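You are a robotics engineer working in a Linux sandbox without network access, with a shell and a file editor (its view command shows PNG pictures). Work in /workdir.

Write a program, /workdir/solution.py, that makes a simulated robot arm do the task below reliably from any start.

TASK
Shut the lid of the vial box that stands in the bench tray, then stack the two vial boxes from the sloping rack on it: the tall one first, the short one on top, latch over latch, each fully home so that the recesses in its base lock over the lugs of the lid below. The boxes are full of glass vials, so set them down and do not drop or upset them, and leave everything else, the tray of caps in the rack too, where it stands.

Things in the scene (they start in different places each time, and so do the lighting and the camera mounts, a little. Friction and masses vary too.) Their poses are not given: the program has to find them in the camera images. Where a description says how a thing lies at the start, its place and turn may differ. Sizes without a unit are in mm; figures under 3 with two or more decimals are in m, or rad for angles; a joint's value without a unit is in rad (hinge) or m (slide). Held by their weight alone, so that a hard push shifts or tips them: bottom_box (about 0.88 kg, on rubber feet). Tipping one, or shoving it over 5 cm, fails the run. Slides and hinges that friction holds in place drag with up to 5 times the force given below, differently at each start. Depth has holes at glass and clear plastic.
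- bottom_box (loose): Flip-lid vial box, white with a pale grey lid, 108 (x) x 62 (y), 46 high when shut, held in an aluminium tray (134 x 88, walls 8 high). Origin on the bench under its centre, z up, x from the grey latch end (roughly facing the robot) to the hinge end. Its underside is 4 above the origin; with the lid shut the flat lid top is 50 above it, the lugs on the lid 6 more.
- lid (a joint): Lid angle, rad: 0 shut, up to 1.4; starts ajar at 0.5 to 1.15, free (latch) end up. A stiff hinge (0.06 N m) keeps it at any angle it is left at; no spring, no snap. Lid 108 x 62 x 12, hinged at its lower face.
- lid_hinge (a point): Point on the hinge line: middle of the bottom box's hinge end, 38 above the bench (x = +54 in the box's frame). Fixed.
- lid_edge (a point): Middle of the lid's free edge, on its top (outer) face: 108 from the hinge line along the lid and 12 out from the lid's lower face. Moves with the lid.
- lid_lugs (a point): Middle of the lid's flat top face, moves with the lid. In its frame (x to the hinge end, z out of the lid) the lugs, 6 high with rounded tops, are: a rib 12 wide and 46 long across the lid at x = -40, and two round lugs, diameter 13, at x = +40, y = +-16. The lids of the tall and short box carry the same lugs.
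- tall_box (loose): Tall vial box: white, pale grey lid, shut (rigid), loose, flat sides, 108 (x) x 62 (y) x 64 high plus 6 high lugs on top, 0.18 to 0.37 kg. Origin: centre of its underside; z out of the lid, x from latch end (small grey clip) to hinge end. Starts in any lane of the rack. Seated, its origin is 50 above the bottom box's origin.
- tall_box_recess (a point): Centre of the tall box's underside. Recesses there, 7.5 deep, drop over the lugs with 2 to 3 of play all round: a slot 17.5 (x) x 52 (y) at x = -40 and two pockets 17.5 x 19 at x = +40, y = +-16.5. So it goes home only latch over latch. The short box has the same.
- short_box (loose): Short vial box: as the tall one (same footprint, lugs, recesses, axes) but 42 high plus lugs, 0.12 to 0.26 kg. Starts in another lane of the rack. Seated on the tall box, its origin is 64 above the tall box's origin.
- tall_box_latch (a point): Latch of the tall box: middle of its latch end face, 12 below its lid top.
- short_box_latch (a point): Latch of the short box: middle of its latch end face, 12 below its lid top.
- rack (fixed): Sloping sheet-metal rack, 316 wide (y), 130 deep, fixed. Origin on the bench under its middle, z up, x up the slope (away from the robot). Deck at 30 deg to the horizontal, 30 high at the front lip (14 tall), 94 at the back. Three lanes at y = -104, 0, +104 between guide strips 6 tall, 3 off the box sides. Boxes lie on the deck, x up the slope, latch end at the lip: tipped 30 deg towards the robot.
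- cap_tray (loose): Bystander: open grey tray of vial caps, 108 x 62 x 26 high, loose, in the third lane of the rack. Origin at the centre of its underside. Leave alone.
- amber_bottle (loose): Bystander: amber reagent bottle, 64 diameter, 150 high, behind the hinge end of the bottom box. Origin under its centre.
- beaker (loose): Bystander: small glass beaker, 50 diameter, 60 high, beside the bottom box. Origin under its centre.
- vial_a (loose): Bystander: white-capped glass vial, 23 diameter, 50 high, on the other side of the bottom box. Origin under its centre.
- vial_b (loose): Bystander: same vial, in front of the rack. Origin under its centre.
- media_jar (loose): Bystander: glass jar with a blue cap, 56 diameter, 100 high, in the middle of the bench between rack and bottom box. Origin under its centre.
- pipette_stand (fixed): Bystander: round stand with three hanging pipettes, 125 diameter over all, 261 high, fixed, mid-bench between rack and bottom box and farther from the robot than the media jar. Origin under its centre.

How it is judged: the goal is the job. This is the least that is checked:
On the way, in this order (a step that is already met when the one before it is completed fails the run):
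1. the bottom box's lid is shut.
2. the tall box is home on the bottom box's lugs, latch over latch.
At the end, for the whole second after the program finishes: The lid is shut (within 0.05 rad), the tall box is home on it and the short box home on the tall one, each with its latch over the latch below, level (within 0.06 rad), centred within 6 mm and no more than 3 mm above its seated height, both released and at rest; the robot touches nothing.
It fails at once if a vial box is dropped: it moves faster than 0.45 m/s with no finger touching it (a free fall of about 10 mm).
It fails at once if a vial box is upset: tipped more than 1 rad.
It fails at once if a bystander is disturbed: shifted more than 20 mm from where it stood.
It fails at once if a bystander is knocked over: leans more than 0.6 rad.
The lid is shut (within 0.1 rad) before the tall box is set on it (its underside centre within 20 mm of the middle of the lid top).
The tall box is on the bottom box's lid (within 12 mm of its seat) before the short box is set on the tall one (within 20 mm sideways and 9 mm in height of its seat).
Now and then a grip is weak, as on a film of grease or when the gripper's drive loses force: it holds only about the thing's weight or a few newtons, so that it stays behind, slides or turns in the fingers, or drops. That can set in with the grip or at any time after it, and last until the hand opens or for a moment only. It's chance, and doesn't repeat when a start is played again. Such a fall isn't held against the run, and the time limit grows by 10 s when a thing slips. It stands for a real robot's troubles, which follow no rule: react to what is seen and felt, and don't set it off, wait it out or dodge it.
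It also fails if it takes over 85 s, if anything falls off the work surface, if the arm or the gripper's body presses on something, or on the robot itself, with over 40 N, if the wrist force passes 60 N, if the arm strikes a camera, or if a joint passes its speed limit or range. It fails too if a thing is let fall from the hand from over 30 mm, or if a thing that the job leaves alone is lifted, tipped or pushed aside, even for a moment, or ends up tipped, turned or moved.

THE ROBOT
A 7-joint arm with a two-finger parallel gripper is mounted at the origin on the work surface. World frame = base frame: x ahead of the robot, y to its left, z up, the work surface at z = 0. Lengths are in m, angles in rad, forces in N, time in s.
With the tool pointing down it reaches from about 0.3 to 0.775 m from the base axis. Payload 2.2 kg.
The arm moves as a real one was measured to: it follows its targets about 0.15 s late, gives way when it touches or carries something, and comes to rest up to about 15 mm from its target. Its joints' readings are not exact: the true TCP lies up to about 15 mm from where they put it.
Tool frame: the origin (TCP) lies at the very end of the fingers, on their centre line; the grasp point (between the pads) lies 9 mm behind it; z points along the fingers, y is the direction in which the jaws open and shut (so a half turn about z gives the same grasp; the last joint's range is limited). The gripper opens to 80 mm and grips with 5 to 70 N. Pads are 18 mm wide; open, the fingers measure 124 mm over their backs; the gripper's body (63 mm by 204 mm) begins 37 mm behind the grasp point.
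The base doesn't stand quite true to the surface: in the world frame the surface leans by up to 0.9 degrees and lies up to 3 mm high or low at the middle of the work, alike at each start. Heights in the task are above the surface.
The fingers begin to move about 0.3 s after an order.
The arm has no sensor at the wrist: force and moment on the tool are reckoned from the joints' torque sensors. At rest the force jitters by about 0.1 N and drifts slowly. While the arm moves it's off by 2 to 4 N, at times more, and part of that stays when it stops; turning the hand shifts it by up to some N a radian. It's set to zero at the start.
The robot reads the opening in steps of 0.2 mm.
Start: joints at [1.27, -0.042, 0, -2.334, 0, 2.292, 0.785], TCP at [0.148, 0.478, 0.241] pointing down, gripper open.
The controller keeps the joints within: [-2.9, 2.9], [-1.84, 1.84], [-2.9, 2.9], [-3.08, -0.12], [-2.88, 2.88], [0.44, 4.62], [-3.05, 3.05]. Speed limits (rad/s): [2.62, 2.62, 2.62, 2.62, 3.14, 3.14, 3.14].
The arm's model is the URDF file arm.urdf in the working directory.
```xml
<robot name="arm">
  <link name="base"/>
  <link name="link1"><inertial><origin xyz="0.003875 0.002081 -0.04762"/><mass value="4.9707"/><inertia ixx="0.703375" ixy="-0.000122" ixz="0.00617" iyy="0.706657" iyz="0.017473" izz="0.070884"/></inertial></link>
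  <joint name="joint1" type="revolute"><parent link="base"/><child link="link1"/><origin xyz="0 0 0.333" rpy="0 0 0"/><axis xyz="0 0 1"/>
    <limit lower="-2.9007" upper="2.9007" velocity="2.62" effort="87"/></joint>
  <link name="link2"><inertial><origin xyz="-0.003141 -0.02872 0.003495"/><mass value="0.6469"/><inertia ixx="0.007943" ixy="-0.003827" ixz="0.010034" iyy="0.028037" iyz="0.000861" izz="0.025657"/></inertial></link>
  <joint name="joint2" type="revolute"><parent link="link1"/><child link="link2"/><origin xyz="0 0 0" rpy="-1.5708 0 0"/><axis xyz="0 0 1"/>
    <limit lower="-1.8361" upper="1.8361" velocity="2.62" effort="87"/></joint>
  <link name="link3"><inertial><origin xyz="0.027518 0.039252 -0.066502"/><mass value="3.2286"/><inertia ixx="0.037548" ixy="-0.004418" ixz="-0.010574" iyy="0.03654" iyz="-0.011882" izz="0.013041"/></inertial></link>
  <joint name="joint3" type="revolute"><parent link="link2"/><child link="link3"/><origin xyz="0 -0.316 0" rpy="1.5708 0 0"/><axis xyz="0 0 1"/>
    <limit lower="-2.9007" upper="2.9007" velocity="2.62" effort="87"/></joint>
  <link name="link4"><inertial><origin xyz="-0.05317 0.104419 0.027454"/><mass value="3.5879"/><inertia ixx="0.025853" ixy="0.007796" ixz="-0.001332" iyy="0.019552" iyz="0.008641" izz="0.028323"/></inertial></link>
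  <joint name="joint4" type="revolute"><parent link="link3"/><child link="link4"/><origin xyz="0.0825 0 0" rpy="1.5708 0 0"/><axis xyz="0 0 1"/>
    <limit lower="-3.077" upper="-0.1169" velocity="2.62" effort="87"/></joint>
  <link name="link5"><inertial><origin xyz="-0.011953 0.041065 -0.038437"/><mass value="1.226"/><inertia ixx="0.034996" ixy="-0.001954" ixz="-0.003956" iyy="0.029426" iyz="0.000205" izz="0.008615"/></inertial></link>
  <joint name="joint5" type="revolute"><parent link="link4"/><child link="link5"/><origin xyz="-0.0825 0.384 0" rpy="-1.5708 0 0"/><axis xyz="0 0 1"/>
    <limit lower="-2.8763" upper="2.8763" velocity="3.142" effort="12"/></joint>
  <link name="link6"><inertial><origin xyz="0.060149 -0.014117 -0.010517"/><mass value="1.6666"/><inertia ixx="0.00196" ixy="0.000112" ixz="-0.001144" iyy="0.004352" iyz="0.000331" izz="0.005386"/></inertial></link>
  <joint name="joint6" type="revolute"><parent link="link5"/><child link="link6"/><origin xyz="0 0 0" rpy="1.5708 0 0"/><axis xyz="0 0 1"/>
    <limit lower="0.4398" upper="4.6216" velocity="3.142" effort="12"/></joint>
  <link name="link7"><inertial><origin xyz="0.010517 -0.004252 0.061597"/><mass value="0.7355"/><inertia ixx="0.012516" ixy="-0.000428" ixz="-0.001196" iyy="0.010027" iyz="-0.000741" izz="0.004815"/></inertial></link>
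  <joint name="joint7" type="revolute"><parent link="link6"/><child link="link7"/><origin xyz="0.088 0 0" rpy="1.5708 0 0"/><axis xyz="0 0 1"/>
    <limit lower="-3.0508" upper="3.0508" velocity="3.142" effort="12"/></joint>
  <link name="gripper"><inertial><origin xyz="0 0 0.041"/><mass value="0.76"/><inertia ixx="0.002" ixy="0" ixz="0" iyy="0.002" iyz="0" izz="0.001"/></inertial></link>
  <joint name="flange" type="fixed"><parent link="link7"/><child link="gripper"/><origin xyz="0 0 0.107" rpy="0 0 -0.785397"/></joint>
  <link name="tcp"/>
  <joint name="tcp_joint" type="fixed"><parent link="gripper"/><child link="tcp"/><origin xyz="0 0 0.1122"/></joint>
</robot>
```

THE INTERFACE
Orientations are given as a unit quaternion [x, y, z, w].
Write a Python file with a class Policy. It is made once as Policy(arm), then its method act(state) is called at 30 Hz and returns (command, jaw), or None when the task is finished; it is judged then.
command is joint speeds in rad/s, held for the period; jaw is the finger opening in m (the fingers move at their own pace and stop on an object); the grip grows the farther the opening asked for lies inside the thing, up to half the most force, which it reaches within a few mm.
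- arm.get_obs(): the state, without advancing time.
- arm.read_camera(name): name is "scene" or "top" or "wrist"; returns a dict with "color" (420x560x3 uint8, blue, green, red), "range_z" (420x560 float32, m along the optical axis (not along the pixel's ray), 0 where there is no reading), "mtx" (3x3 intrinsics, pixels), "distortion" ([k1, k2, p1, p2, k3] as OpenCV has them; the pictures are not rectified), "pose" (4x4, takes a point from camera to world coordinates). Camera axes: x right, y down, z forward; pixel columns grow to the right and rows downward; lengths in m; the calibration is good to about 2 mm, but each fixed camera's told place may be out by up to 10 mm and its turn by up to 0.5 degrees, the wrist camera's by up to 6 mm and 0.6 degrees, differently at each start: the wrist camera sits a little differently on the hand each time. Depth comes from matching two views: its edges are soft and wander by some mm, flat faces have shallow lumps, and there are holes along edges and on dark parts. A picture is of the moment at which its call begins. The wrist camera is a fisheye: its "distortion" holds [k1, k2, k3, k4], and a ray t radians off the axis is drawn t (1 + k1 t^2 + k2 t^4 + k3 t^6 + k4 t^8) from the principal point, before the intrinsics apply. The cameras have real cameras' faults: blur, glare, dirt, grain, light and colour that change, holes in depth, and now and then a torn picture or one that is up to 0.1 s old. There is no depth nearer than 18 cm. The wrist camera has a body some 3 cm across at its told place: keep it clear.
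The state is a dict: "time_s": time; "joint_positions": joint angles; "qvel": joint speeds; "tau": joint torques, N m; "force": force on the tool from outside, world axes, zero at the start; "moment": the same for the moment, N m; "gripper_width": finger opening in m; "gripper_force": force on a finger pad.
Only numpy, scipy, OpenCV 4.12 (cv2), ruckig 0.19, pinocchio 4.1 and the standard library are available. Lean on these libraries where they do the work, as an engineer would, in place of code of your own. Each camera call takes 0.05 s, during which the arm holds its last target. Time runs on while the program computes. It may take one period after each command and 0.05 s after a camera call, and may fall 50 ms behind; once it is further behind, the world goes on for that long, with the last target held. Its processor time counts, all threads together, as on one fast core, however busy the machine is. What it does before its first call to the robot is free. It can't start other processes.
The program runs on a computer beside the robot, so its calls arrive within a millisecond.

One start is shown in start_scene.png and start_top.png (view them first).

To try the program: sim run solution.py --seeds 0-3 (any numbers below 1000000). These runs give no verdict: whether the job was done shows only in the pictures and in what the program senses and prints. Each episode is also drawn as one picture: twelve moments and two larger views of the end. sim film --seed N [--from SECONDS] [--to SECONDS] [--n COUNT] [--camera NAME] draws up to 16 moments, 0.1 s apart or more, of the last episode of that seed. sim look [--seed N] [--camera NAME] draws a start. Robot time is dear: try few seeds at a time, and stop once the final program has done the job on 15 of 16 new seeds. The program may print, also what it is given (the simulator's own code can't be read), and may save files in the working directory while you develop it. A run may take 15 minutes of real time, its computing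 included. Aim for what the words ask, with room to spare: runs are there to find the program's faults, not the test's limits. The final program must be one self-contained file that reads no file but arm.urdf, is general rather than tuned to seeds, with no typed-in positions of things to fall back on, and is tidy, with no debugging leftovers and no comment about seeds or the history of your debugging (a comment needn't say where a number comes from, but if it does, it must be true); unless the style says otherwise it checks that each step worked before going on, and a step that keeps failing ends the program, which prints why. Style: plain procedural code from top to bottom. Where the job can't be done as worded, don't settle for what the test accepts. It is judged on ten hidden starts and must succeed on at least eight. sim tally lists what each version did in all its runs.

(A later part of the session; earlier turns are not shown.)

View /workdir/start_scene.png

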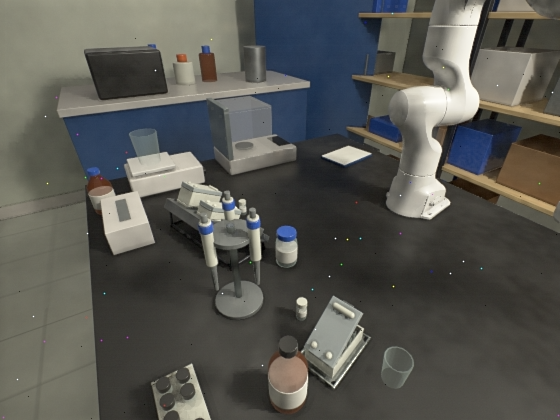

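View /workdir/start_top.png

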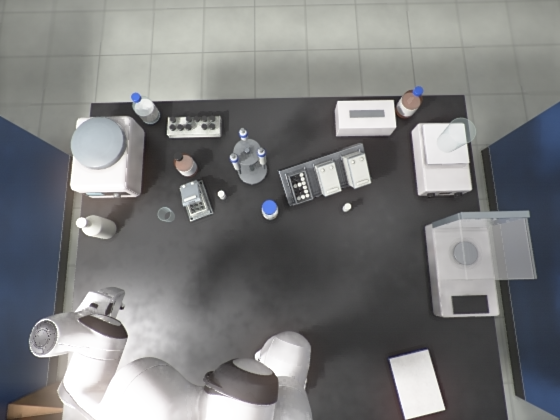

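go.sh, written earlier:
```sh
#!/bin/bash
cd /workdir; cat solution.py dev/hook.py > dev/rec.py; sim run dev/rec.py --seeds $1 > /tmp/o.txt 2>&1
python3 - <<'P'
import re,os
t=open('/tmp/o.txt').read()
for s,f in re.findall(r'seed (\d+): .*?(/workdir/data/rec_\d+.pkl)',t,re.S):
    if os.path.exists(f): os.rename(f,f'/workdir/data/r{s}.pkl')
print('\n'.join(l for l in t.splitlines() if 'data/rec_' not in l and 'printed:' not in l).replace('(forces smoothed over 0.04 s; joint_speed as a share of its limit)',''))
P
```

```bash
cd /workdir && cat -n solution.py | sed -n 1,430p
```

```bash
cd /workdir && cat -n solution.py | sed -n 430,900p; cat dev/go.sh dev/inject.py dev/hook.py; ls dev data
```

```text
     1	"""Shut the vial box in the bench tray, then stack the tall and the short box on it.
     2	
     3	The top camera gives the rough layout. Everything that must be exact is measured with the wrist
     4	camera, close to where the hand will work, so that the errors of the joint readings cancel.
     5	
     6	Poses are 4x4 matrices. A box is described by its "lid" frame: the middle of the lid's top face,
     7	x to the hinge end, z out of the lid. The steps are generators that yield one command per period.
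     8	"""
     9	from types import SimpleNamespace
    10	
    11	import cv2
    12	import numpy as np
    13	import pinocchio as pin
    14	from numpy.linalg import inv, norm
    15	from ruckig import InputParameter, Ruckig, Trajectory
    16	from scipy import fft
    17	from scipy.interpolate import CubicSpline, PchipInterpolator
    18	from scipy.ndimage import gaussian_filter1d, maximum_filter1d
    19	from scipy.spatial.transform import Rotation
    20	
    21	cv2.setNumThreads(1)
    22	RANDOM = np.random.default_rng(0)
    23	
    24	DT = 1 / 30
    25	MODEL = pin.buildModelFromUrdf("arm.urdf")
    26	DATA = MODEL.createData()
    27	TCP = MODEL.getFrameId("tcp")
    28	Q_LOW, Q_HIGH = MODEL.lowerPositionLimit + 0.06, MODEL.upperPositionLimit - 0.06
    29	MAX_COMMAND = 0.7 * MODEL.velocityLimit
    30	JOINT_SPEED, JOINT_ACCELERATION = 1.2, 3.5  # of planned paths
    31	
    32	# A model of the arm's own controller, fitted to its motion: springs and dampers at the joints and
    33	# at the tool, dry friction (kept below the fitted value), and a dead time of two periods.
    34	JOINT_SPRING = np.diag([65.0, 45, 78, 54, 85, 44, 20])
    35	TOOL_SPRING = np.diag([700.0, 700, 700, 24, 24, 24])
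    36	JOINT_DAMPER = np.diag([8, 9.5, 8.5, 7.7, 8.6, 3.7, 1.8])
    37	TOOL_DAMPER = np.diag([24, 24, 24, 3.4, 3.4, 3.4])
    38	ROTOR_INERTIA = np.diag([0.3, 0.3, 0.15, 0.3, 0.1, 0.05, 0.08])
    39	FRICTION = np.array([0.9, 1.0, 0.9, 1.05, 1.5, 1.25, 0.68])
    40	
    41	HALF_LENGTH, HALF_WIDTH = 0.054, 0.031
    42	HINGE_HEIGHT, LID_THICKNESS = 0.038, 0.012
    43	SLOPE = np.radians(30)
    44	HEIGHT = {"tall": 0.064, "short": 0.042}
    45	GRIP_DEPTH = {"tall": 0.031, "short": 0.027}  # of the fingertips below the lid top
    46	OPEN, SHUT, GRIP = 0.08, 0.0, 0.04
    47	CARRY_HEIGHT = 0.135  # of a carried box's underside
    48	FIRM_GRIP = 15.0  # N on a pad
    49	HOME_GAP = 0.0022  # a box that stands higher over its seat is caught on a lug
    50	TRIES = 6
    51	
    52	CELL = 0.006  # height map of the bench within reach
    53	MAP_CORNER = np.array([0.27, -0.63])
    54	MAP_SHAPE = (100, 210)
    55	
    56	
    57	class Failure(Exception):
    58	    """A step cannot be done; the program ends and prints why."""
    59	
    60	
    61	# ---------------------------------------------------------------- geometry
    62	
    63	def pose(x=0.0, y=0.0, z=0.0, roll=0.0, pitch=0.0, yaw=0.0):
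    64	    frame = np.eye(4)
    65	    frame[:3, :3] = pin.rpy.rpyToMatrix(roll, pitch, yaw)
    66	    frame[:3, 3] = x, y, z
    67	    return frame
    68	
    69	
    70	DOWN = pose(roll=np.pi)  # the hand over a lid: jaws across it, camera at the hinge end
    71	
    72	
    73	def coordinates(frame):
    74	    """x, y, z, roll, pitch, yaw: the inverse of pose()."""
    75	    return np.r_[frame[:3, 3], pin.rpy.matrixToRpy(frame[:3, :3])]
    76	
    77	
    78	def transform(frame, points):
    79	    return points @ frame[:3, :3].T + frame[:3, 3]
    80	
    81	
    82	def difference(a, b):
    83	    """Shift and turn, in world axes, that take pose b to pose a."""
    84	    return np.r_[a[:3, 3] - b[:3, 3], pin.log3(a[:3, :3] @ b[:3, :3].T)]
    85	
    86	
    87	def level(frame):
    88	    x, y, z, _, _, yaw = coordinates(frame)
    89	    return pose(x, y, z, yaw=yaw)
    90	
    91	
    92	def forward(q):
    93	    pin.framesForwardKinematics(MODEL, DATA, q)
    94	    return DATA.oMf[TCP].homogeneous.copy()
    95	
    96	
    97	def jacobian(q):
    98	    return pin.computeFrameJacobian(MODEL, DATA, q, TCP, pin.LOCAL_WORLD_ALIGNED)
    99	
   100	
   101	def inverse(hand):
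   102	    """Joint angles for a hand pose.
   103	
   104	    The spare freedom keeps joint 5 near zero and leans the elbow instead, because the wrist is all
   105	    but singular when the hand is tipped to the rack's slope.
   106	    """
   107	    bearing = np.arctan2(hand[1, 3], hand[0, 3])
   108	    twist = np.pi / 4 + bearing - coordinates(hand @ DOWN)[5]
   109	    q = rest = np.array([bearing, 0.4, 0, -2.4, 0, 2.9, np.clip(twist, -2.5, 2.5)])
   110	    posture = np.diag(np.array([0, 0, 1, 0, 10, 0, 0]) + 0.001)
   111	    for _ in range(80):
   112	        jac = jacobian(q)
   113	        step = np.linalg.solve(1e5 * jac.T @ jac + posture + 0.5 * np.eye(7),
   114	                               1e5 * jac.T @ difference(hand, forward(q)) - posture @ (q - rest))
   115	        q = np.clip(q + step / max(1, 4 * np.abs(step).max()), Q_LOW, Q_HIGH)
   116	        if np.abs(step).max() < 1e-4:
   117	            break
   118	    if norm(difference(hand, forward(q))) > 0.02:
   119	        raise Failure("a pose is out of the arm's reach")
   120	    return q
   121	
   122	
   123	def draw_towards(q, hand):
   124	    """Joint angles near q that meet a hand pose's place, and its turn as far as that comes easily."""
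   125	    weights, start = np.array([100, 100, 100, 1.5, 1.5, 1.5]), q
   126	    for _ in range(3):
   127	        jac = weights[:, None] * jacobian(q)
   128	        q = q + np.linalg.solve(jac.T @ jac + np.eye(7), jac.T @ (weights * difference(hand, forward(q))) + start - q)
   129	    return np.clip(q, Q_LOW, Q_HIGH)
   130	
   131	
   132	# ---------------------------------------------------------------- depth
   133	
   134	def point_cloud(picture):
   135	    rows, columns = np.nonzero(picture["range_z"] > 0)
   136	    pixels = np.c_[columns, rows].astype(float)[:, None]
   137	    distortion = np.array(picture["distortion"], float)
   138	    undistort = cv2.fisheye.undistortPoints if len(distortion) == 4 else cv2.undistortPoints
   139	    rays = np.c_[undistort(pixels, picture["mtx"], distortion)[:, 0], np.ones(len(rows))]
   140	    return transform(picture["pose"], rays * picture["range_z"][rows, columns][:, None])
   141	
   142	
   143	def plane_frame(points):
   144	    """A frame at the points' middle with z along their upward normal."""
   145	    middle = points.mean(0)
   146	    normal = np.linalg.svd(points - middle, full_matrices=False)[2][2]
   147	    frame = pose(*middle)
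   148	    frame[:3, :3] = pin.Quaternion.FromTwoVectors(np.array([0, 0, 1.0]), normal * np.sign(normal[2])).matrix()
   149	    return frame
   150	
   151	
   152	def main_plane(points, thickness, max_tilt):
   153	    """Frame of the best-filled plane that leans less than max_tilt (RANSAC)."""
   154	    a, b, c = points[RANDOM.integers(len(points), size=(3, 500))]
   155	    normals = np.cross(b - a, c - a)
   156	    normals /= norm(normals, axis=1, keepdims=True) + 1e-12
   157	    sample = points[RANDOM.integers(len(points), size=800)]
   158	    near = np.abs(sample @ normals.T - (a * normals).sum(1)) < thickness
   159	    frame = plane_frame(sample[near[:, np.argmax(near.sum(0) * (np.abs(normals[:, 2]) > np.cos(max_tilt)))]])
   160	    for _ in range(2):
   161	        frame = plane_frame(points[np.abs(transform(inv(frame), points)[:, 2]) < thickness])
   162	    return frame
   163	
   164	
   165	def bench_frame(points, centre, radius):
   166	    near = (np.abs(points[:, 2]) < 0.05) & (norm(points[:, :2] - centre, axis=1) < radius)
   167	    if near.sum() < 1000:
   168	        raise Failure("the bench is not visible")
   169	    return main_plane(points[near][::3], 0.004, 0.1)
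   170	
   171	
   172	def shows_rib(points, lid):
   173	    """Whether the rib stands where a lid frame puts it, which tells the latch end and the top side."""
   174	    local = transform(inv(lid), points)
   175	    heights = local[(np.abs(local - (-0.04, 0, 0)) < (0.004, 0.007, 0.012)).all(1), 2]
   176	    return len(heights) > 5 and np.median(heights) > 0.002
   177	
   178	
   179	def lid_candidates(points, guess, reach, max_tilt):
   180	    """Lid-sized rectangles with a rib, within reach (x, y, z) of a guessed lid, the nearest first."""
   181	    points = transform(inv(guess), points)
   182	    points = points[(np.abs(points) < np.add((HALF_LENGTH, HALF_WIDTH, 0), reach)).all(1)]
   183	    cell, half = 0.002, 200
   184	    lids = []
   185	    for _ in range(5):
   186	        if len(points) < 300:
   187	            break
   188	        plane = main_plane(points, 0.002, max_tilt)
   189	        local = transform(inv(plane), points)
   190	        flat = np.abs(local[:, 2]) < 0.0025
   191	        columns, rows = np.clip(np.round(local[flat, :2] / cell) + half, 0, 2 * half).astype(int).T
   192	        mask = np.zeros((2 * half + 1, 2 * half + 1), np.uint8)
   193	        mask[rows, columns] = 1
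   194	        mask = cv2.morphologyEx(mask, cv2.MORPH_CLOSE, np.ones((3, 3)))
   195	        for outline in cv2.findContours(mask, cv2.RETR_EXTERNAL, cv2.CHAIN_APPROX_SIMPLE)[0]:
   196	            (x, y), (length, width), degrees = cv2.minAreaRect(outline)
   197	            if length < width:
   198	                length, width, degrees = width, length, degrees + 90
   199	            misfit = np.hypot(length * cell - 2 * HALF_LENGTH, width * cell - 2 * HALF_WIDTH)
   200	            if misfit < 0.016 and cv2.contourArea(outline) > 0.7 * length * width:
   201	                both_ways = [plane @ pose((x - half) * cell, (y - half) * cell, yaw=np.radians(degrees + turn))
   202	                             for turn in (0, 180)]
   203	                lids += [lid for lid in both_ways if shows_rib(points, lid)]
   204	        points = points[~flat]
   205	    return [guess @ lid for lid in sorted(lids, key=lambda lid: norm(lid[:3, 3]))]
   206	
   207	
   208	# ---------------------------------------------------------------- layout, from the top camera
   209	
   210	def map_cells(points):
   211	    cells = np.round((points[:, :2] - MAP_CORNER) / CELL).astype(int)
   212	    inside = ((cells >= 0) & (cells < MAP_SHAPE)).all(1)
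   213	    return tuple(cells[inside].T), inside
   214	
   215	
   216	def height_map(points):
   217	    cells, inside = map_cells(points)
   218	    heights = np.zeros(MAP_SHAPE, np.float32)
   219	    np.maximum.at(heights, cells, points[inside, 2].astype(np.float32))
   220	    return heights
   221	
   222	
   223	def rack_heights(x, y):
   224	    """Height of the rack and the bench round it over the rack's own x, y; NaN where anything may stand."""
   225	    deck = (abs(x) < 0.056) & (abs(y) < 0.158)
   226	    load = (abs((y + 0.052) % 0.104 - 0.052) < HALF_WIDTH) & (abs(y) < 0.15) & (x > -0.095) & (x < 0.035)
   227	    heights = np.where(deck, 0.062 + x * np.tan(SLOPE), 0)
   228	    return np.where((abs(x) < 0.085) & (abs(y) < 0.18) & ~load, heights, np.nan)
   229	
   230	
   231	def open_box_heights(x, y, angle):
   232	    """The same for the bottom box with its lid at an angle."""
   233	    sin, cos = np.sin(angle), np.cos(angle)
   234	    along = HALF_LENGTH + LID_THICKNESS * sin - x
   235	    body = (abs(x) < HALF_LENGTH) & (abs(y) < HALF_WIDTH)
   236	    lid = (along > 0) & (along < 2 * HALF_LENGTH * cos + LID_THICKNESS * sin) & (abs(y) < HALF_WIDTH)
   237	    lid_heights = HINGE_HEIGHT + LID_THICKNESS * cos + np.minimum(along / cos, 2 * HALF_LENGTH) * sin
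   238	    heights = np.select([lid, body], [lid_heights, HINGE_HEIGHT])
   239	    return np.where((abs(x) < 0.08) & (abs(y) < 0.052), heights, np.nan)
   240	
   241	
   242	def match_shape(heights, shape, radius, yaws):
   243	    """Score (1 at best) and pose of the place where a shape explains the most of the height map.
   244	
   245	    A raised cell at the shape's height counts for it, and any cell at another height against it.
   246	    """
   247	    half, layer = round(radius / CELL), 0.008
   248	    levels = np.arange(20)[:, None, None]
   249	    x, y = np.mgrid[-half:half + 1, -half:half + 1] * CELL
   250	    size = [fft.next_fast_len(n + half) for n in MAP_SHAPE]
   251	    scene = fft.rfft2((np.minimum(np.round(heights / layer), 19) == levels).astype(np.float32), size)
   252	    matches = []
   253	    for yaw in yaws:
   254	        model = shape(np.cos(yaw) * x + np.sin(yaw) * y, np.cos(yaw) * y - np.sin(yaw) * x) / layer
   255	        low, high = (spread(np.nan_to_num(model), np.ones((3, 3))) for spread in (cv2.erode, cv2.dilate))
   256	        agrees = (levels > low - 1.3) & (levels < high + 1.3)
   257	        votes = np.where(agrees, levels > 2, -1) * np.isfinite(model) / np.sum(model > 2)
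   258	        spectrum = (scene * fft.rfft2(votes[:, ::-1, ::-1].astype(np.float32), size)).sum(0)
   259	        _, score, _, (column, row) = cv2.minMaxLoc(fft.irfft2(spectrum, size)[half:, half:])
   260	        matches.append((score, pose(*(MAP_CORNER + CELL * np.array([row, column])), yaw=yaw)))
   261	    return max(matches, key=lambda match: match[0])
   262	
   263	
   264	def open_lid(base, angle):
   265	    """Lid frame of the bottom box, from the box's origin and the lid's angle."""
   266	    return base @ pose(HALF_LENGTH, 0, HINGE_HEIGHT, pitch=angle) @ pose(-HALF_LENGTH, 0, LID_THICKNESS)
   267	
   268	
   269	def survey(robot):
   270	    """Rough lid frames of the three boxes; also maps what the hand must keep clear of."""
   271	    for _ in range(TRIES):
   272	        points = point_cloud(robot.arm.read_camera("top"))
   273	        points[:, 2] = transform(inv(bench_frame(points, (0.45, 0), 0.4)), points)[:, 2]
   274	        heights = height_map(points)
   275	        rack_score, rack = match_shape(heights, rack_heights, 0.2, np.arange(-1.3, 1.31, 0.06))
   276	        box_score, base, angle = max(
   277	            (match_shape(heights, lambda x, y: open_box_heights(x, y, a), 0.1, np.arange(-0.9, 0.91, 0.15)) + (a,)
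   278	             for a in (0.55, 0.75, 0.95, 1.12)), key=lambda match: match[0])
   279	        lanes = []
   280	        for y in (-0.104, 0, 0.104):
   281	            floor = rack @ pose(-0.056, y, 0.030, pitch=-SLOPE) @ pose(HALF_LENGTH)
   282	            local = transform(inv(floor), points)
   283	            load = local[(np.abs(local - (0, 0, 0.04)) < (0.03, 0.018, 0.05)).all(1), 2]
   284	            lanes.append((np.median(load) if len(load) else 0.0, floor))
   285	        _, short, tall = sorted(lanes, key=lambda lane: lane[0])
   286	        load_misfit = max(abs(short[0] - HEIGHT["short"]), abs(tall[0] - HEIGHT["tall"]))
   287	        if rack_score > 0.2 and box_score > 0.42 and load_misfit < 0.015:
   288	            robot.obstacles = points[map_cells(points)[1] & (points[:, 2] > 0.02)]
   289	            return {"bottom": open_lid(base, angle),
   290	                    "tall": tall[1] @ pose(z=HEIGHT["tall"]), "short": short[1] @ pose(z=HEIGHT["short"])}
   291	    raise Failure("the top camera does not show the open box and the rack with both boxes")
   292	
   293	
   294	# ---------------------------------------------------------------- edges, from the wrist camera
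   295	
   296	def polyline(corners, step):
   297	    """Edge samples along a chain of corners: rows of a point and the edge's direction there."""
   298	    samples = []
   299	    for a, b in zip(np.array(corners[:-1]), np.array(corners[1:])):
   300	        count = max(1, round(norm(b - a) / step))
   301	        samples += [np.r_[a + (b - a) * (i + 0.5) / count, (b - a) / norm(b - a)] for i in range(count)]
   302	    return np.array(samples)
   303	
   304	
   305	def rectangle(x, y, z):
   306	    return polyline([(x, y, z), (x, -y, z), (-x, -y, z), (-x, y, z), (x, y, z)], 0.004)
   307	
   308	
   309	def arc(x, y, z, radius, start, end):
   310	    angles = np.linspace(start, end, round(abs(end - start) * radius / 0.0016) + 1)
   311	    return polyline([(x + radius * np.cos(a), y + radius * np.sin(a), z) for a in angles], 1)
   312	
   313	
   314	def held_edges(height):
   315	    """What the camera sees of a box in the hand: the hinge half of the lid and the hinge end face."""
   316	    x, y = HALF_LENGTH - 0.0007, HALF_WIDTH - 0.0007  # the lid overhangs the body a little
   317	    return np.vstack([RACK_BOX_EDGES[RACK_BOX_EDGES[:, 0] > 0],
   318	                      polyline([(x, y, -0.014), (x, y, -height), (x, -y, -height), (x, -y, -0.014)], 0.004)])
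   319	
   320	
   321	# Of the lugs, only the foot on the camera's side and the tops look the same from every view.
   322	LUG_EDGES = np.vstack([arc(0.04, y, 0, 0.0065, -1.6, 1.6) for y in (-0.016, 0.016)]
   323	                      + [arc(0.04, y, 0.006, 0.0028, 0, 2 * np.pi) for y in (-0.016, 0.016)]
   324	                      + [arc(-0.04, -0.017, 0, 0.006, -1.4, 0), arc(-0.04, 0.017, 0, 0.006, 0, 1.4),
   325	                         polyline([(-0.034, -0.017, 0), (-0.034, 0.017, 0)], 0.003)])
   326	BOTTOM_BOX_EDGES = np.vstack([LUG_EDGES, rectangle(HALF_LENGTH, HALF_WIDTH - 0.0003, -0.0007)])  # rounded rim
   327	RACK_BOX_EDGES = np.vstack([LUG_EDGES, rectangle(HALF_LENGTH, HALF_WIDTH, 0),
   328	                            rectangle(HALF_LENGTH - 0.002, HALF_WIDTH - 0.002, 0.0003)])  # rim and white panel
   329	EDGES = {"bottom": BOTTOM_BOX_EDGES, "tall": RACK_BOX_EDGES, "short": RACK_BOX_EDGES}
   330	# Outline of an open finger's white part in the tool frame, triangulated from wrist pictures.
   331	FINGER = np.array([(8.8, 49.2, -17), (8.8, 49, -2), (9, 54.1, -2), (9.4, 53.9, -17.5),
   332	                   (9.8, 55.4, -18.1), (11.4, 64.8, -34.9)]) / 1000
   333	FINGER_EDGES = np.vstack([polyline(FINGER, 0.0015), polyline(FINGER * (1, -1, 1), 0.0015)])
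   334	
   335	
   336	def project(picture, points):
   337	    """Fisheye pixels of camera-frame points, for arrays of any shape."""
   338	    radius = np.hypot(points[..., 0], points[..., 1]) + 1e-9
   339	    angle = np.arctan2(radius, points[..., 2])
   340	    scale = angle * np.polyval(np.r_[picture["distortion"][::-1], 1], angle ** 2) / radius
   341	    mtx = picture["mtx"]
   342	    return (points[..., :2] * scale[..., None] * mtx.diagonal()[:2] + mtx[:2, 2]).astype(np.float32)
   343	
   344	
   345	def edge_field(color, blur):
   346	    """The picture's structure tensor (xx, xy, yy), relative to the contrast around each pixel."""
   347	    image = cv2.GaussianBlur(np.sqrt(color.astype(np.float32) + 10), (0, 0), blur)
   348	    gx, gy = cv2.Sobel(image, -1, 1, 0), cv2.Sobel(image, -1, 0, 1)
   349	    xx, xy, yy = (cv2.transform(product, np.ones((1, 3))) for product in (gx * gx, gx * gy, gy * gy))
   350	    energy, window = xx + yy, int(6 * blur) + 7
   351	    contrast = cv2.blur(energy, (window, window)) + 4 * np.median(energy[::4, ::4]) + 0.1 / blur ** 2
   352	    return cv2.merge([xx / contrast, xy / contrast, yy / contrast])
   353	
   354	
   355	def fit_edges(picture, edges, guess, spread, blurs=(3, 1.6, 0.8), count=400):
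   356	    """Camera-frame pose that lays model edges on the picture's, and a score (over 1 is a good fit).
   357	
   358	    A cross-entropy search, coarse to fine; spread is the guess's uncertainty along and about its axes.
   359	    """
   360	    def poses(offsets):
   361	        frames = np.tile(np.eye(4), (len(offsets), 1, 1))
   362	        frames[:, :3, :3] = Rotation.from_rotvec(offsets[:, 3:] * spread[3:]).as_matrix()
   363	        frames[:, :3, 3] = offsets[:, :3] * spread[:3]
   364	        return guess @ frames
   365	
   366	    points = np.c_[edges[:, :3], np.ones(len(edges))]
   367	    mean, covariance = np.zeros(6), np.eye(6)
   368	    for blur in blurs:
   369	        if blur not in picture["fields"]:
   370	            picture["fields"][blur] = edge_field(picture["color"], blur)
   371	        field, frame = picture["fields"][blur], poses(mean[None])[0]
   372	        along = (project(picture, transform(frame, edges[:, :3] + 0.001 * edges[:, 3:]))
   373	                 - project(picture, transform(frame, edges[:, :3])))
   374	        u, v = (along / norm(along, axis=1, keepdims=True)).T
   375	        across = np.c_[v * v, -2 * u * v, u * u]
   376	        for _ in range(5):
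   377	            offsets = RANDOM.multivariate_normal(mean, covariance, count)
   378	            pixels = project(picture, points @ poses(offsets)[:, :3].transpose(0, 2, 1))
   379	            strength = np.einsum("ijk,jk->ij", cv2.remap(field, pixels, None, cv2.INTER_LINEAR), across)
   380	            scores = np.sqrt(np.maximum(strength, 0)).mean(1)
   381	            best = np.argsort(0.006 * (offsets ** 2).sum(1) - scores)[:count // 12]
   382	            steps = offsets[best] - mean
   383	            mean = offsets[best].mean(0)
   384	            covariance = 0.2 * covariance + 0.8 * steps.T @ steps / len(best)
   385	    return poses(mean[None])[0], scores[best].mean()
   386	
   387	
   388	def calibrate_mount(robot):
   389	    """Find the wrist camera's true place on the hand from where it sees the open fingers."""
   390	    for _ in range(TRIES):
   391	        hand = measured_hand(robot)
   392	        picture = dict(robot.arm.read_camera("wrist"), fields={})
   393	        told = inv(hand) @ picture["pose"]
   394	        tool, score = fit_edges(picture, FINGER_EDGES, inv(told), (0.004,) * 3 + (0.005,) * 3, (5, 2.5, 1.2, 0.8))
   395	        if score > 1.3:
   396	            robot.mount, robot.mount_error = inv(tool), inv(tool @ told)
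   397	            return
   398	    raise Failure("the wrist camera does not show the fingers")
   399	
   400	
   401	def wrist_picture(robot):
   402	    picture = robot.arm.read_camera("wrist")
   403	    return dict(picture, pose=picture["pose"] @ robot.mount_error, fields={})
   404	
   405	
   406	def refine_lid(pictures, name, guess):
   407	    """A lid's pose from its edges in the best of some close-ups, or the guess if none shows it well."""
   408	    fits = [(guess, 0.8)]
   409	    for picture in pictures:
   410	        lid, score = fit_edges(picture, EDGES[name], inv(picture["pose"]) @ guess,
   411	                               (0.005, 0.004, 0.0025, 0.008, 0.008, 0.012))
   412	        fits.append((picture["pose"] @ lid, score))
   413	    return max(fits, key=lambda fit: fit[1])[0]
   414	
   415	
   416	def find_lid(robot, guess, reach=(0.05, 0.05, 0.04), max_tilt=0.4, others=()):
   417	    """From a far view: the lid nearest a guess that is none of the others (or None), and the depth points."""
   418	    for _ in range(3):
   419	        points = point_cloud(wrist_picture(robot))
   420	        for lid in lid_candidates(points, guess, reach, max_tilt):
   421	            if all(norm((lid - other)[:3, 3]) > 0.03 for other in others):
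   422	                return lid, points
   423	    return None, points
   424	
   425	
   426	def holding(robot, force=0.2):
   427	    """Whether a box is between the fingers, gripped with at least some force."""
   428	    state = robot.arm.get_obs()
   429	    return state["gripper_width"] > 2 * HALF_WIDTH - 0.005 and state["gripper_force"] > force
   430
```

```text
   430	
   431	
   432	def find_held_lid(robot, name, expected):
   433	    """The held box's lid in the tool frame: near where expected, unless a slipped pose fits clearly better."""
   434	    edges, to_camera = held_edges(HEIGHT[name]), inv(robot.mount)
   435	    fits = [(to_camera @ expected, 0.8)]
   436	    for _ in range(2):
   437	        picture = wrist_picture(robot)
   438	        fits.append(fit_edges(picture, edges, to_camera @ expected,
   439	                              (0.004, 0.0007, 0.003, 0.006, 0.012, 0.005), (4, 2, 1.1)))
   440	        if fits[-1][1] > 1.2:
   441	            return robot.mount @ fits[-1][0]
   442	    for turn in np.arange(-0.48, 0.61, 0.12):
   443	        for drop in (0.002, 0.014):
   444	            slipped = DOWN @ pose(z=0.009, pitch=turn) @ pose(z=GRIP_DEPTH[name] - 0.009 - drop)
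   445	            lid, score = fit_edges(picture, edges, to_camera @ slipped,
   446	                                   (0.005, 0.0007, 0.005, 0.006, 0.04, 0.005), (4, 2, 1.1), 150)
   447	            if score > 1.0:
   448	                fits.append((lid, score - 0.08))
   449	    return robot.mount @ max(fits, key=lambda fit: fit[1])[0]
   450	
   451	
   452	# ---------------------------------------------------------------- motion
   453	
   454	def measured_hand(robot):
   455	    return forward(robot.arm.get_obs()["joint_positions"])
   456	
   457	
   458	def tick(robot, q):
   459	    """Command one period towards the joint angles q.
   460	
   461	    While robot.firm is set, feedback cancels the arm's friction and sag; otherwise the corrections
   462	    are frozen, and the arm is a soft spring that gives way to what it touches.
   463	    """
   464	    state = robot.arm.get_obs()
   465	    q4, q3, q2, q1 = robot.history
   466	    speed, acceleration = (q - q1) / DT, (q - 2 * q1 + q2) / DT ** 2
   467	    jac = jacobian(q)
   468	    compliance = inv(JOINT_SPRING + jac.T @ TOOL_SPRING @ jac)
   469	    torque = ((pin.crba(MODEL, DATA, q) + ROTOR_INERTIA) @ acceleration
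   470	              + (JOINT_DAMPER + jac.T @ TOOL_DAMPER @ jac) @ speed)
   471	    if robot.firm:
   472	        error = q3 - state["joint_positions"]
   473	        trend = error + 0.1 * ((q3 - q4) / DT - state["qvel"])
   474	        robot.sag = np.clip(robot.sag + 5 * DT * np.clip(error, -0.01, 0.01), -0.05, 0.05)
   475	        robot.trim = (0.5 * np.clip(trend, -0.01, 0.01)
   476	                      + compliance @ (FRICTION * np.tanh((trend + 0.15 * speed) / 0.0015)))
   477	    target = np.clip(q + compliance @ torque + robot.trim + robot.sag, Q_LOW - 0.04, Q_HIGH + 0.04)
   478	    command = np.clip((target - robot.target) / DT, -MAX_COMMAND, MAX_COMMAND)
   479	    robot.hand, robot.history, robot.target = forward(q), (q3, q2, q1, q), robot.target + command * DT
   480	    yield command, robot.jaw
   481	
   482	
   483	def wait(robot, seconds):
   484	    for _ in range(round(seconds / DT)):
   485	        yield from tick(robot, robot.history[-1])
   486	
   487	
   488	def settle(robot, tolerance=0.002, patience=1.0):
   489	    """Wait until the hand rests within a tolerance of where it should be."""
   490	    calm = 0
   491	    for _ in range(round(patience / DT)):
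   492	        yield from tick(robot, robot.history[-1])
   493	        error = difference(robot.hand, measured_hand(robot))
   494	        calm = calm + 1 if norm(error[:3]) < tolerance and norm(error[3:]) < 8 * tolerance else 0
   495	        if calm == 5:
   496	            return
   497	
   498	
   499	def spline(hands):
   500	    """A smooth curve through hand poses that does not overshoot them, and their distances along it."""
   501	    knots = np.array([coordinates(hand @ DOWN) for hand in hands])
   502	    knots[:, 5] = np.unwrap(knots[:, 5])
   503	    steps = np.diff(knots, axis=0)
   504	    distances = np.r_[0, np.cumsum(np.maximum(norm(steps[:, :3], axis=1), 0.2 * norm(steps[:, 3:], axis=1)) + 1e-6)]
   505	    curve = PchipInterpolator(distances, knots)
   506	    return lambda distance: pose(*curve(distance)) @ DOWN, distances
   507	
   508	
   509	def plan(q, hands, speed):
   510	    """Joint angles for each period of a move from q through hand poses, within the joints' limits."""
   511	    curve, distances = spline([forward(q)] + hands)
   512	    joint_curve = PchipInterpolator(distances, [q] + [inverse(hand) for hand in hands])
   513	    samples, step = np.linspace(0, distances[-1], 20 + 4 * len(hands), retstep=True)
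   514	    path = np.array([draw_towards(joint_curve(distance), curve(distance)) for distance in samples])
   515	    slope = np.diff(path, axis=0)
   516	    pace = np.maximum.reduce([np.full(len(slope), step / speed), np.abs(slope).max(1) / JOINT_SPEED,
   517	                              np.sqrt(np.abs(np.gradient(slope, axis=0)).max(1) / JOINT_ACCELERATION)])
   518	    times = np.r_[0, np.cumsum(gaussian_filter1d(maximum_filter1d(pace, 3), 2))]
   519	    timed_path = CubicSpline(times, path)
   520	    limits, ramp = InputParameter(1), Trajectory(1)
   521	    limits.target_position, limits.max_velocity = [times[-1]], [1.0]
   522	    acceleration = min(0.7 * times[-1] / distances[-1], JOINT_ACCELERATION / np.abs(timed_path(times, 1)).max())
   523	    limits.max_acceleration, limits.max_jerk = [acceleration], [5 * acceleration]
   524	    Ruckig(1).calculate(limits, ramp)
   525	    return timed_path([ramp.at_time(min(time, ramp.duration))[0][0] for time in np.arange(DT, ramp.duration + DT, DT)])
   526	
   527	
   528	def move(robot, hands, speed, max_force=25.0, until=lambda: False):
   529	    """Follow a path through hand poses until told to stop; returns False on meeting more than max_force."""
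   530	    force = robot.arm.get_obs()["force"]
   531	    for q in plan(robot.history[-1], hands, speed):
   532	        yield from tick(robot, q)
   533	        blocked = norm(robot.arm.get_obs()["force"] - force) > max_force
   534	        if blocked or until():
   535	            yield from brake(robot)
   536	            return not blocked
   537	    return True
   538	
   539	
   540	def brake(robot):
   541	    step = robot.history[-1] - robot.history[-2]
   542	    periods = int(np.abs(step).max() / DT ** 2 / (2 * JOINT_ACCELERATION))
   543	    for left in range(periods, 0, -1):
   544	        yield from tick(robot, robot.history[-1] + step * left / (periods + 1))
   545	
   546	
   547	def move_freely(robot, hands, speed):
   548	    """A move that should meet nothing; it is cut short if a carried box is lost."""
   549	    if not (yield from move(robot, hands, speed, until=lambda: robot.jaw == GRIP and not holding(robot))):
   550	        raise Failure("the hand ran into something")
   551	
   552	
   553	def grid(xs, ys, z):
   554	    return np.array([(x, y, z) for x in xs for y in ys])
   555	
   556	
   557	# The lowest parts of the gripper's body, the fingers and the camera, in the tool frame.
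   558	HAND_POINTS = np.vstack([grid((-0.032, 0.032), np.linspace(-0.102, 0.102, 7), -0.046),
   559	                         grid((0,), (-0.05, 0, 0.05), 0), grid((0.09,), (-0.035, -0.01), -0.075)])
   560	
   561	
   562	def forget_obstacle(robot, lid, height):
   563	    """Take a box that is about to be moved off the map."""
   564	    local = transform(inv(lid), robot.obstacles) + (0, 0, height / 2)
   565	    robot.obstacles = robot.obstacles[(np.abs(local) > np.add((HALF_LENGTH, HALF_WIDTH, height / 2), 0.025)).any(1)]
   566	
   567	
   568	def travel(robot, leaving, arriving, speed, load=np.empty((0, 3))):
   569	    """Go through the leaving and arriving poses, joined by the shortest route that clears the map."""
   570	    heights = cv2.dilate(height_map(robot.obstacles), cv2.getStructuringElement(cv2.MORPH_ELLIPSE, (11, 11)))
   571	    first = ([robot.hand] + leaving)[-1]
   572	    start, end = coordinates(first @ DOWN), coordinates(arriving[0] @ DOWN)
   573	    routes = [[]]
   574	    for radius in (0.34, 0.4, 0.46):
   575	        for rise in (0, 0.04, 0.1):
   576	            route = []
   577	            for share in (0.3, 0.7):
   578	                bearing = (1 - share) * np.arctan2(start[1], start[0]) + share * np.arctan2(end[1], end[0])
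   579	                _, _, z, *turn = (1 - share) * start + share * end
   580	                route.append(pose(radius * np.cos(bearing), radius * np.sin(bearing), z + rise, *turn) @ DOWN)
   581	            routes.append(route)
   582	
   583	    def cost(route):
   584	        curve, distances = spline([first] + route + arriving[:1])
   585	        hands = [curve(distance) for distance in np.linspace(0, distances[-1], 25)]
   586	        points = np.vstack([transform(hand, np.vstack([HAND_POINTS, load])) for hand in hands])
   587	        cells, inside = map_cells(points)
   588	        too_low = np.max(heights[cells] + 0.025 - points[inside, 2], initial=0)
   589	        too_near_base = max(0.0, 0.32 - min(norm(hand[:2, 3]) for hand in hands))
   590	        return distances[-1] + 30 * (too_low + too_near_base)
   591	
   592	    yield from move_freely(robot, leaving + min(routes, key=cost) + arriving, speed)
   593	
   594	
   595	def press(robot, hand):
   596	    """Move softly towards a pose, and no farther once something holds the hand back by about 10 N."""
   597	    robot.firm = False
   598	    yield from move(robot, [hand], 0.04, until=lambda: norm(difference(robot.hand, measured_hand(robot))[:3]) > 0.011)
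   599	    yield from wait(robot, 0.3)
   600	
   601	
   602	def stiffen(robot):
   603	    """Take the pressure off and hold the hand firmly where it has ended up."""
   604	    yield from move(robot, [measured_hand(robot)], 0.2)
   605	    robot.firm = True
   606	
   607	
   608	def open_hand(robot):
   609	    robot.jaw = OPEN
   610	    for _ in range(round(2 / DT)):
   611	        yield from tick(robot, robot.history[-1])
   612	        if robot.arm.get_obs()["gripper_width"] > OPEN - 0.004:
   613	            return
   614	    raise Failure("the gripper does not open")
   615	
   616	
   617	# ---------------------------------------------------------------- the steps
   618	
   619	def far_view(lid):
   620	    """Upright hand pose from which the camera has depth on the whole lid, level or tipped."""
   621	    pitch = coordinates(lid)[4]
   622	    return level(lid) @ pose(0.08 * pitch - 0.03, 0, 0.135 + 0.06 * abs(pitch)) @ DOWN
   623	
   624	
   625	def near_view(lid):
   626	    """Hand pose just over a lid, much the same as when a box is set on it."""
   627	    return lid @ pose(z=0.025) @ DOWN
   628	
   629	
   630	def inspect(robot, name, guess, others=()):
   631	    """Withdraw from a lid and measure it on the way: returns the lid (or None) and the depth points."""
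   632	    robot.jaw = OPEN
   633	    yield from move_freely(robot, [near_view(guess)], 0.15)
   634	    yield from open_hand(robot)
   635	    yield from settle(robot)
   636	    close_ups = [wrist_picture(robot), wrist_picture(robot)]
   637	    yield from move_freely(robot, [far_view(guess)], 0.3)
   638	    yield from settle(robot)
   639	    lid, points = find_lid(robot, guess, others=others)
   640	    return None if lid is None else refine_lid(close_ups, name, lid), points
   641	
   642	
   643	def hinge_state(lid, points):
   644	    """The bottom box's origin and its lid's angle, from the lid and the bench around it."""
   645	    bench = bench_frame(points, lid[:2, 3], 0.2)
   646	    hinge = inv(bench) @ lid @ pose(HALF_LENGTH, 0, -LID_THICKNESS)
   647	    yaw = np.arctan2(-hinge[0, 1], hinge[1, 1])
   648	    base = bench @ pose(*hinge[:3, 3], yaw=yaw) @ pose(-HALF_LENGTH, 0, -HINGE_HEIGHT)
   649	    return base, coordinates(inv(base) @ lid)[4]
   650	
   651	
   652	def push_pose(base, angle):
   653	    """Hand pose with the fingertips' near edge on the lid, between the rib and the round lugs."""
   654	    contact = (inv(base) @ open_lid(base, angle) @ pose(-0.018))[:3, 3]
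   655	    return base @ pose(*contact) @ pose(0.009) @ DOWN
   656	
   657	
   658	def shut_lid(robot, guess):
   659	    """Swing the bottom box's lid down with the fingertips; returns the shut lid."""
   660	    robot.jaw = SHUT
   661	    forget_obstacle(robot, guess, LID_THICKNESS)
   662	    yield from travel(robot, [], [far_view(guess)], 0.4)
   663	    yield from settle(robot)
   664	    lid, points = find_lid(robot, guess)
   665	    for _ in range(TRIES):
   666	        if lid is None:
   667	            raise Failure("the wrist camera does not find the bottom box's lid")
   668	        base, angle = hinge_state(lid, points)
   669	        print(f"lid angle {angle:.3f} rad")
   670	        if angle < 0.03:
   671	            return lid
   672	        robot.jaw = SHUT
   673	        swing = [push_pose(base, a) for a in np.linspace(angle + 0.2, 0.08, 8)]
   674	        yield from move_freely(robot, [pose(z=0.05) @ swing[0], swing[0]], 0.2)
   675	        yield from move(robot, swing[1:], 0.06, max_force=12)
   676	        yield from press(robot, push_pose(base, -0.2))
   677	        yield from stiffen(robot)
   678	        lid, points = yield from inspect(robot, "bottom", open_lid(base, 0))
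   679	    raise Failure("the lid does not shut")
   680	
   681	
   682	def choose_grip(name, lid, points):
   683	    """Hand pose in the lid's frame: square over the middle, unless something is near the gripper's body."""
   684	    points = transform(inv(lid), points)
   685	    points = points[(np.abs(points[:, :2]) > (HALF_LENGTH + 0.01, HALF_WIDTH + 0.01)).any(1)]
   686	
   687	    def room(grip):
   688	        beyond = np.abs(transform(inv(grip), points) + (0, 0, 0.096)) - (0.032, 0.102, 0.05)
   689	        return min(np.partition(norm(np.maximum(beyond, 0), axis=1), 10)[10], 0.012)
   690	
   691	    grip = max((pose(shift, 0, shift - GRIP_DEPTH[name], pitch=pitch) @ DOWN
   692	                for shift, pitch in ((0, 0), (0.004, 0), (0.006, 0.12))), key=room)
   693	    if room(grip) == 0:
   694	        raise Failure(f"there is no room for the gripper at the {name} box")
   695	    return grip
   696	
   697	
   698	def pick(robot, name, lid, points):
   699	    """Grip a box seen from the far view and lift it clear; returns its lid in the tool frame, or None."""
   700	    offset = choose_grip(name, lid, points)
   701	    yield from move_freely(robot, [near_view(lid)], 0.25)
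   702	    yield from settle(robot)
   703	    lid = refine_lid([wrist_picture(robot), wrist_picture(robot)], name, lid)
   704	    grip = lid @ offset
   705	    if not (yield from move(robot, [lid @ pose(z=0.04) @ offset, grip], 0.08, max_force=12)):
   706	        print("the fingers met something on the way down")
   707	        return None
   708	    yield from settle(robot)
   709	    robot.firm, robot.jaw = False, GRIP
   710	    yield from wait(robot, 0.8)
   711	    yield from stiffen(robot)
   712	    if not holding(robot, FIRM_GRIP):
   713	        print(f"no firm grip on the {name} box")
   714	        return None
   715	    gripped, before = robot.hand, find_held_lid(robot, name, inv(offset))
   716	    yield from move(robot, [lid @ pose(z=0.022) @ inv(lid) @ gripped], 0.08)
   717	    yield from settle(robot)
   718	    if holding(robot):
   719	        held = find_held_lid(robot, name, before)
   720	        slip = difference(held, before)
   721	        if norm(slip[:3]) < 0.004 and norm(slip[3:]) < 0.06 and holding(robot, FIRM_GRIP):
   722	            return held
   723	        yield from press(robot, gripped)
   724	        yield from stiffen(robot)
   725	    print(f"the {name} box slipped as it was lifted")
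   726	    return None
   727	
   728	
   729	def carry(robot, name, held, seat):
   730	    """Bring the held box level over its seat; returns its lid in the tool frame there, or None."""
   731	    over, approach = pose(z=0.04) @ seat, seat @ pose(-0.06)
   732	    approach[2, 3] = max(CARRY_HEIGHT + HEIGHT[name], over[2, 3])
   733	    underside = grid((-HALF_LENGTH, 0, HALF_LENGTH), (-HALF_WIDTH, HALF_WIDTH), -HEIGHT[name])
   734	    for _ in range(TRIES):
   735	        lid = robot.hand @ held
   736	        if norm((lid - seat)[:2, 3]) < 0.05:
   737	            yield from move_freely(robot, [over @ inv(held)], 0.1)
   738	        else:
   739	            raised, clear = level(lid) @ pose(pitch=coordinates(lid)[4] / 2), level(lid) @ pose(-0.04)
   740	            clear[2, 3] = CARRY_HEIGHT + HEIGHT[name]
   741	            raised[2, 3] = clear[2, 3] - 0.006
   742	            yield from travel(robot, [raised @ inv(held), clear @ inv(held)], [approach @ inv(held), over @ inv(held)],
   743	                              0.28, transform(held, underside))
   744	        yield from settle(robot)
   745	        if not holding(robot):
   746	            print(f"the {name} box slipped out of the hand")
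   747	            return None
   748	        held = find_held_lid(robot, name, held)
   749	        offset = difference(robot.hand @ held, over)
   750	        if norm(offset[:3]) < 0.008 and norm(offset[3:]) < 0.06:
   751	            return held
   752	        print(f"the {name} box has moved in the fingers")
   753	    raise Failure(f"the {name} box keeps slipping")
   754	
   755	
   756	def set_down(robot, name, held, seat):
   757	    """Lower the held box over the lugs, press it home and let go."""
   758	    def gap():
   759	        return (inv(seat) @ measured_hand(robot) @ held)[2, 3]
   760	
   761	    if (yield from move(robot, [seat @ pose(z=0.013) @ inv(held)], 0.08, max_force=10)):
   762	        yield from settle(robot, 0.001)
   763	        yield from move(robot, [seat @ pose(z=0.001) @ inv(held)], 0.014, max_force=6)
   764	    yield from press(robot, seat @ pose(z=-0.01) @ inv(held))
   765	    if abs(gap()) > HOME_GAP and holding(robot):
   766	        held = find_held_lid(robot, name, held)
   767	    if HOME_GAP < gap() < 0.009 and holding(robot):
   768	        print(f"the {name} box stands {1000 * gap():.1f} mm high: working it over the lugs")
   769	        spiral = [pose(radius * np.cos(i * np.pi / 4), radius * np.sin(i * np.pi / 4)) @ robot.hand
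   770	                  for i, radius in enumerate(np.linspace(0.005, 0.012, 20))]
   771	        yield from move(robot, spiral, 0.045, until=lambda: gap() < 0.7 * HOME_GAP)
   772	    print(f"letting go {1000 * gap():.1f} mm over the seat")
   773	    yield from stiffen(robot)
   774	    yield from open_hand(robot)
   775	
   776	
   777	def recover(robot, name, others):
   778	    """Open the hand, rise, and find a box again near where the hand stopped; returns its lid."""
   779	    yield from open_hand(robot)
   780	    x, y, _, _, _, yaw = coordinates(robot.hand @ DOWN)
   781	    place = pose(x, y, 0.09, yaw=yaw)
   782	    yield from move_freely(robot, [robot.hand @ pose(z=-0.05), place @ pose(-0.04, 0, 0.205) @ DOWN], 0.3)
   783	    yield from settle(robot)
   784	    lid, _ = find_lid(robot, place, (0.14, 0.17, 0.085), 0.8, others)
   785	    if lid is None:
   786	        raise Failure(f"the {name} box is lost, or does not lie lid up")
   787	    return lid
   788	
   789	
   790	def remeasure(robot, lids, name, fallen):
   791	    """Measure the top of the stack afresh; it must still be level and at its height."""
   792	    yield from move_freely(robot, [far_view(lids[name])], 0.3)
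   793	    lid, _ = yield from inspect(robot, name, lids[name], [fallen])
   794	    if lid is None or norm(coordinates(inv(lids[name]) @ lid)[2:5] / (HOME_GAP, 0.04, 0.04), np.inf) > 1:
   795	        raise Failure(f"a falling box has knocked the {name} box out of place")
   796	    lids[name] = lid
   797	
   798	
   799	def is_home(name, lid, seat):
   800	    x, y, z, roll, pitch, yaw = coordinates(inv(seat) @ lid)
   801	    print(f"{name} box: {1000 * x:.1f}, {1000 * y:.1f}, {1000 * z:.1f} mm from its seat, "
   802	          f"tilted {np.hypot(roll, pitch):.3f}, turned {yaw:.3f} rad")
   803	    return np.hypot(x, y) < 0.006 and abs(z) < HOME_GAP and np.hypot(roll, pitch) < 0.04 and abs(yaw) < 0.1
   804	
   805	
   806	def stack(robot, lids, name, below):
   807	    """Fetch a box and set it home on the one below, keeping the table of lid poses up to date."""
   808	    forget_obstacle(robot, lids[name], HEIGHT[name])
   809	    for _ in range(TRIES):
   810	        seat = lids[below] @ pose(z=HEIGHT[name])
   811	        others = [lid for other, lid in lids.items() if other != name]
   812	        yield from travel(robot, [], [far_view(lids[name])], 0.4)
   813	        yield from settle(robot)
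   814	        lid, points = find_lid(robot, lids[name], others=others)
   815	        if lid is None:
   816	            raise Failure(f"the wrist camera does not find the {name} box")
   817	        held = yield from pick(robot, name, lid, points)
   818	        if held is not None:
   819	            held = yield from carry(robot, name, held, seat)
   820	        lid = None
   821	        if held is not None:
   822	            yield from set_down(robot, name, held, seat)
   823	            lid, _ = yield from inspect(robot, name, seat, others)
   824	        if lid is None:
   825	            print(f"looking for the {name} box")
   826	            lid = yield from recover(robot, name, others)
   827	            if 0.06 < norm((lid - seat)[:2, 3]) < 0.15:  # it may have knocked the stack as it fell
   828	                yield from remeasure(robot, lids, below, lid)
   829	        lids[name] = lid
   830	        if is_home(name, lid, lids[below] @ pose(z=HEIGHT[name])):
   831	            return
   832	    raise Failure(f"the {name} box does not go home")
   833	
   834	
   835	def job(arm):
   836	    q = arm.get_obs()["joint_positions"].copy()
   837	    robot = SimpleNamespace(arm=arm, hand=forward(q), history=(q,) * 4, target=q, sag=np.zeros(7),
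   838	                            trim=np.zeros(7), firm=True, jaw=OPEN)
   839	    try:
   840	        calibrate_mount(robot)
   841	        lids = survey(robot)
   842	        lids["bottom"] = yield from shut_lid(robot, lids["bottom"])
   843	        yield from stack(robot, lids, "tall", "bottom")
   844	        yield from stack(robot, lids, "short", "tall")
   845	        print("done: the lid is shut and both boxes are home")
   846	    except Failure as reason:
   847	        print(f"stopped: {reason}")
   848	
   849	
   850	class Policy:
   851	    def __init__(self, arm):
   852	        self.commands = job(arm)
   853	
   854	    def act(self, state):
   855	        return next(self.commands, None)
#!/bin/bash
cd /workdir; cat solution.py dev/hook.py > dev/rec.py; [ -n "$2" ] && sed "s/__PLAN__/$2/" dev/inject.py >> dev/rec.py; sim run dev/rec.py --seeds $1 > /tmp/o.txt 2>&1
python3 - <<'P'
import re,os
t=open('/tmp/o.txt').read()
for s,f in re.findall(r'seed (\d+): .*?(/workdir/data/rec_\d+.pkl)',t,re.S):
    if os.path.exists(f): os.rename(f,f'/workdir/data/r{s}.pkl')
print('\n'.join(l for l in t.splitlines() if 'data/rec_' not in l and 'printed:' not in l).replace('(forces smoothed over 0.04 s; joint_speed as a share of its limit)',''))
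P

# ---- dev only: a box turned in the fingers, and a wrong seat
_TURN,_OFF=__PLAN__
_cg=choose_grip; _carry=carry; _sd=set_down
def choose_grip(name,lid,points):
    t=_TURN.get(name)
    return _cg(name,lid,points) if t is None else pose(z=-0.014,pitch=t)@pose(z=-0.009)@DOWN
def carry(robot,name,held,seat):
    if _TURN.pop(name,None) is not None: held=DOWN@pose(z=GRIP_DEPTH[name])
    return (yield from _carry(robot,name,held,seat))
def set_down(robot,name,held,seat):
    o=_OFF.pop(name,(0,0))
    return (yield from _sd(robot,name,held,seat@pose(*o)))

# ---- dev recording
import pickle as _pk, time as _tm, builtins as _b
_REC=dict(fits=[],log=[],pics=[]); _ARM=[]
def _t(): return _ARM[0].get_obs()['time_s']
def print(*a): _b.print('%5.1f'%_t(),*a)
_fit=fit_edges
def fit_edges(picture,edges,guess,spread,*a):
    T,s=_fit(picture,edges,guess,spread,*a)
    if not any(p['color'] is picture['color'] for p in _REC['pics']): _REC['pics'].append(picture)
    (a[1:]==(150,) and s<1) or _REC['fits'].append((_t(),picture,edges,guess,T,s,spread)); return T,s
_lc=lid_candidates
def lid_candidates(*a):
    r=_lc(*a)
    if not r: print('DEV no candidates')
    return r
_wp=wrist_picture
def wrist_picture(robot):
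    p=_wp(robot); p['t']=_t(); _REC['pics'].append(p); _REC['mount']=robot.mount; return p
_tick=tick
def tick(robot,hand):
    _REC['log'].append((robot.arm.get_obs(),robot.hand,robot.firm,robot.jaw,robot.target))
    yield from _tick(robot,hand)
_fh=find_held_lid
def find_held_lid(robot,name,e):
    t=_t(); r=_fh(robot,name,e); _REC.setdefault('held',[]).append((t,name,_REC['pics'][-1],e,r))
    d=coordinates(inv(e)@r)*1000
    if norm(d[:3])>3 or abs(d[4])>30: print('DEV held',np.round(coordinates(DOWN@r)*1000,1),'change',np.round(d,1),'%.1fs'%(_t()-t))
    return r
class Policy:
    def __init__(s,arm): _ARM.append(arm); s.g=job(arm); s.f='/workdir/data/rec_%d.pkl'%_tm.time_ns(); _b.print(s.f); s.n=0
    def save(s):
        used={id(f[1]) for f in _REC['fits']}
        for p in _REC['pics']: p['fields']={}; p['range_z']=None if id(p) in used else p['range_z'].astype(np.float16)
        _pk.dump(_REC,open(s.f,'wb'))
    def act(s,st):
        try: r=next(s.g,None)
        except Exception: s.save(); raise
        if r is None: s.save()
        return r
data:
ex1.pkl
items.pkl
layouts.pkl
osc.pkl
r0.pkl
r1.pkl
r10.pkl
r11.pkl
r2.pkl
r3.pkl
r4.pkl
r5.pkl
r6.pkl
r7.pkl
r8.pkl
run1.pkl
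s0.pkl
s1.pkl
s10.pkl
s11.pkl
s2.pkl
s3.pkl
s4.pkl
s5.pkl
s6.pkl
s7.pkl
s8.pkl
s9.pkl

dev:
armp.pkl
armp2.pkl
armsim.py
base.py
cap0.py
dec.py
ex1.py
fits.py
go.sh
hook.py
ident.py
ident2.py
inject.py
lg.py
rec.py
reg.py
reg2.py
t1.py
t10.py
t11.py
t2.py
t3.py
t4.py
t5.py
t6.py
t7.py
t8.py
t9.py
tri.py
tune.py
u.py
v0.py
v1.py
v2.py
v3.py
v4.py
v5.py
v6.py
v7.py
vis.py
```

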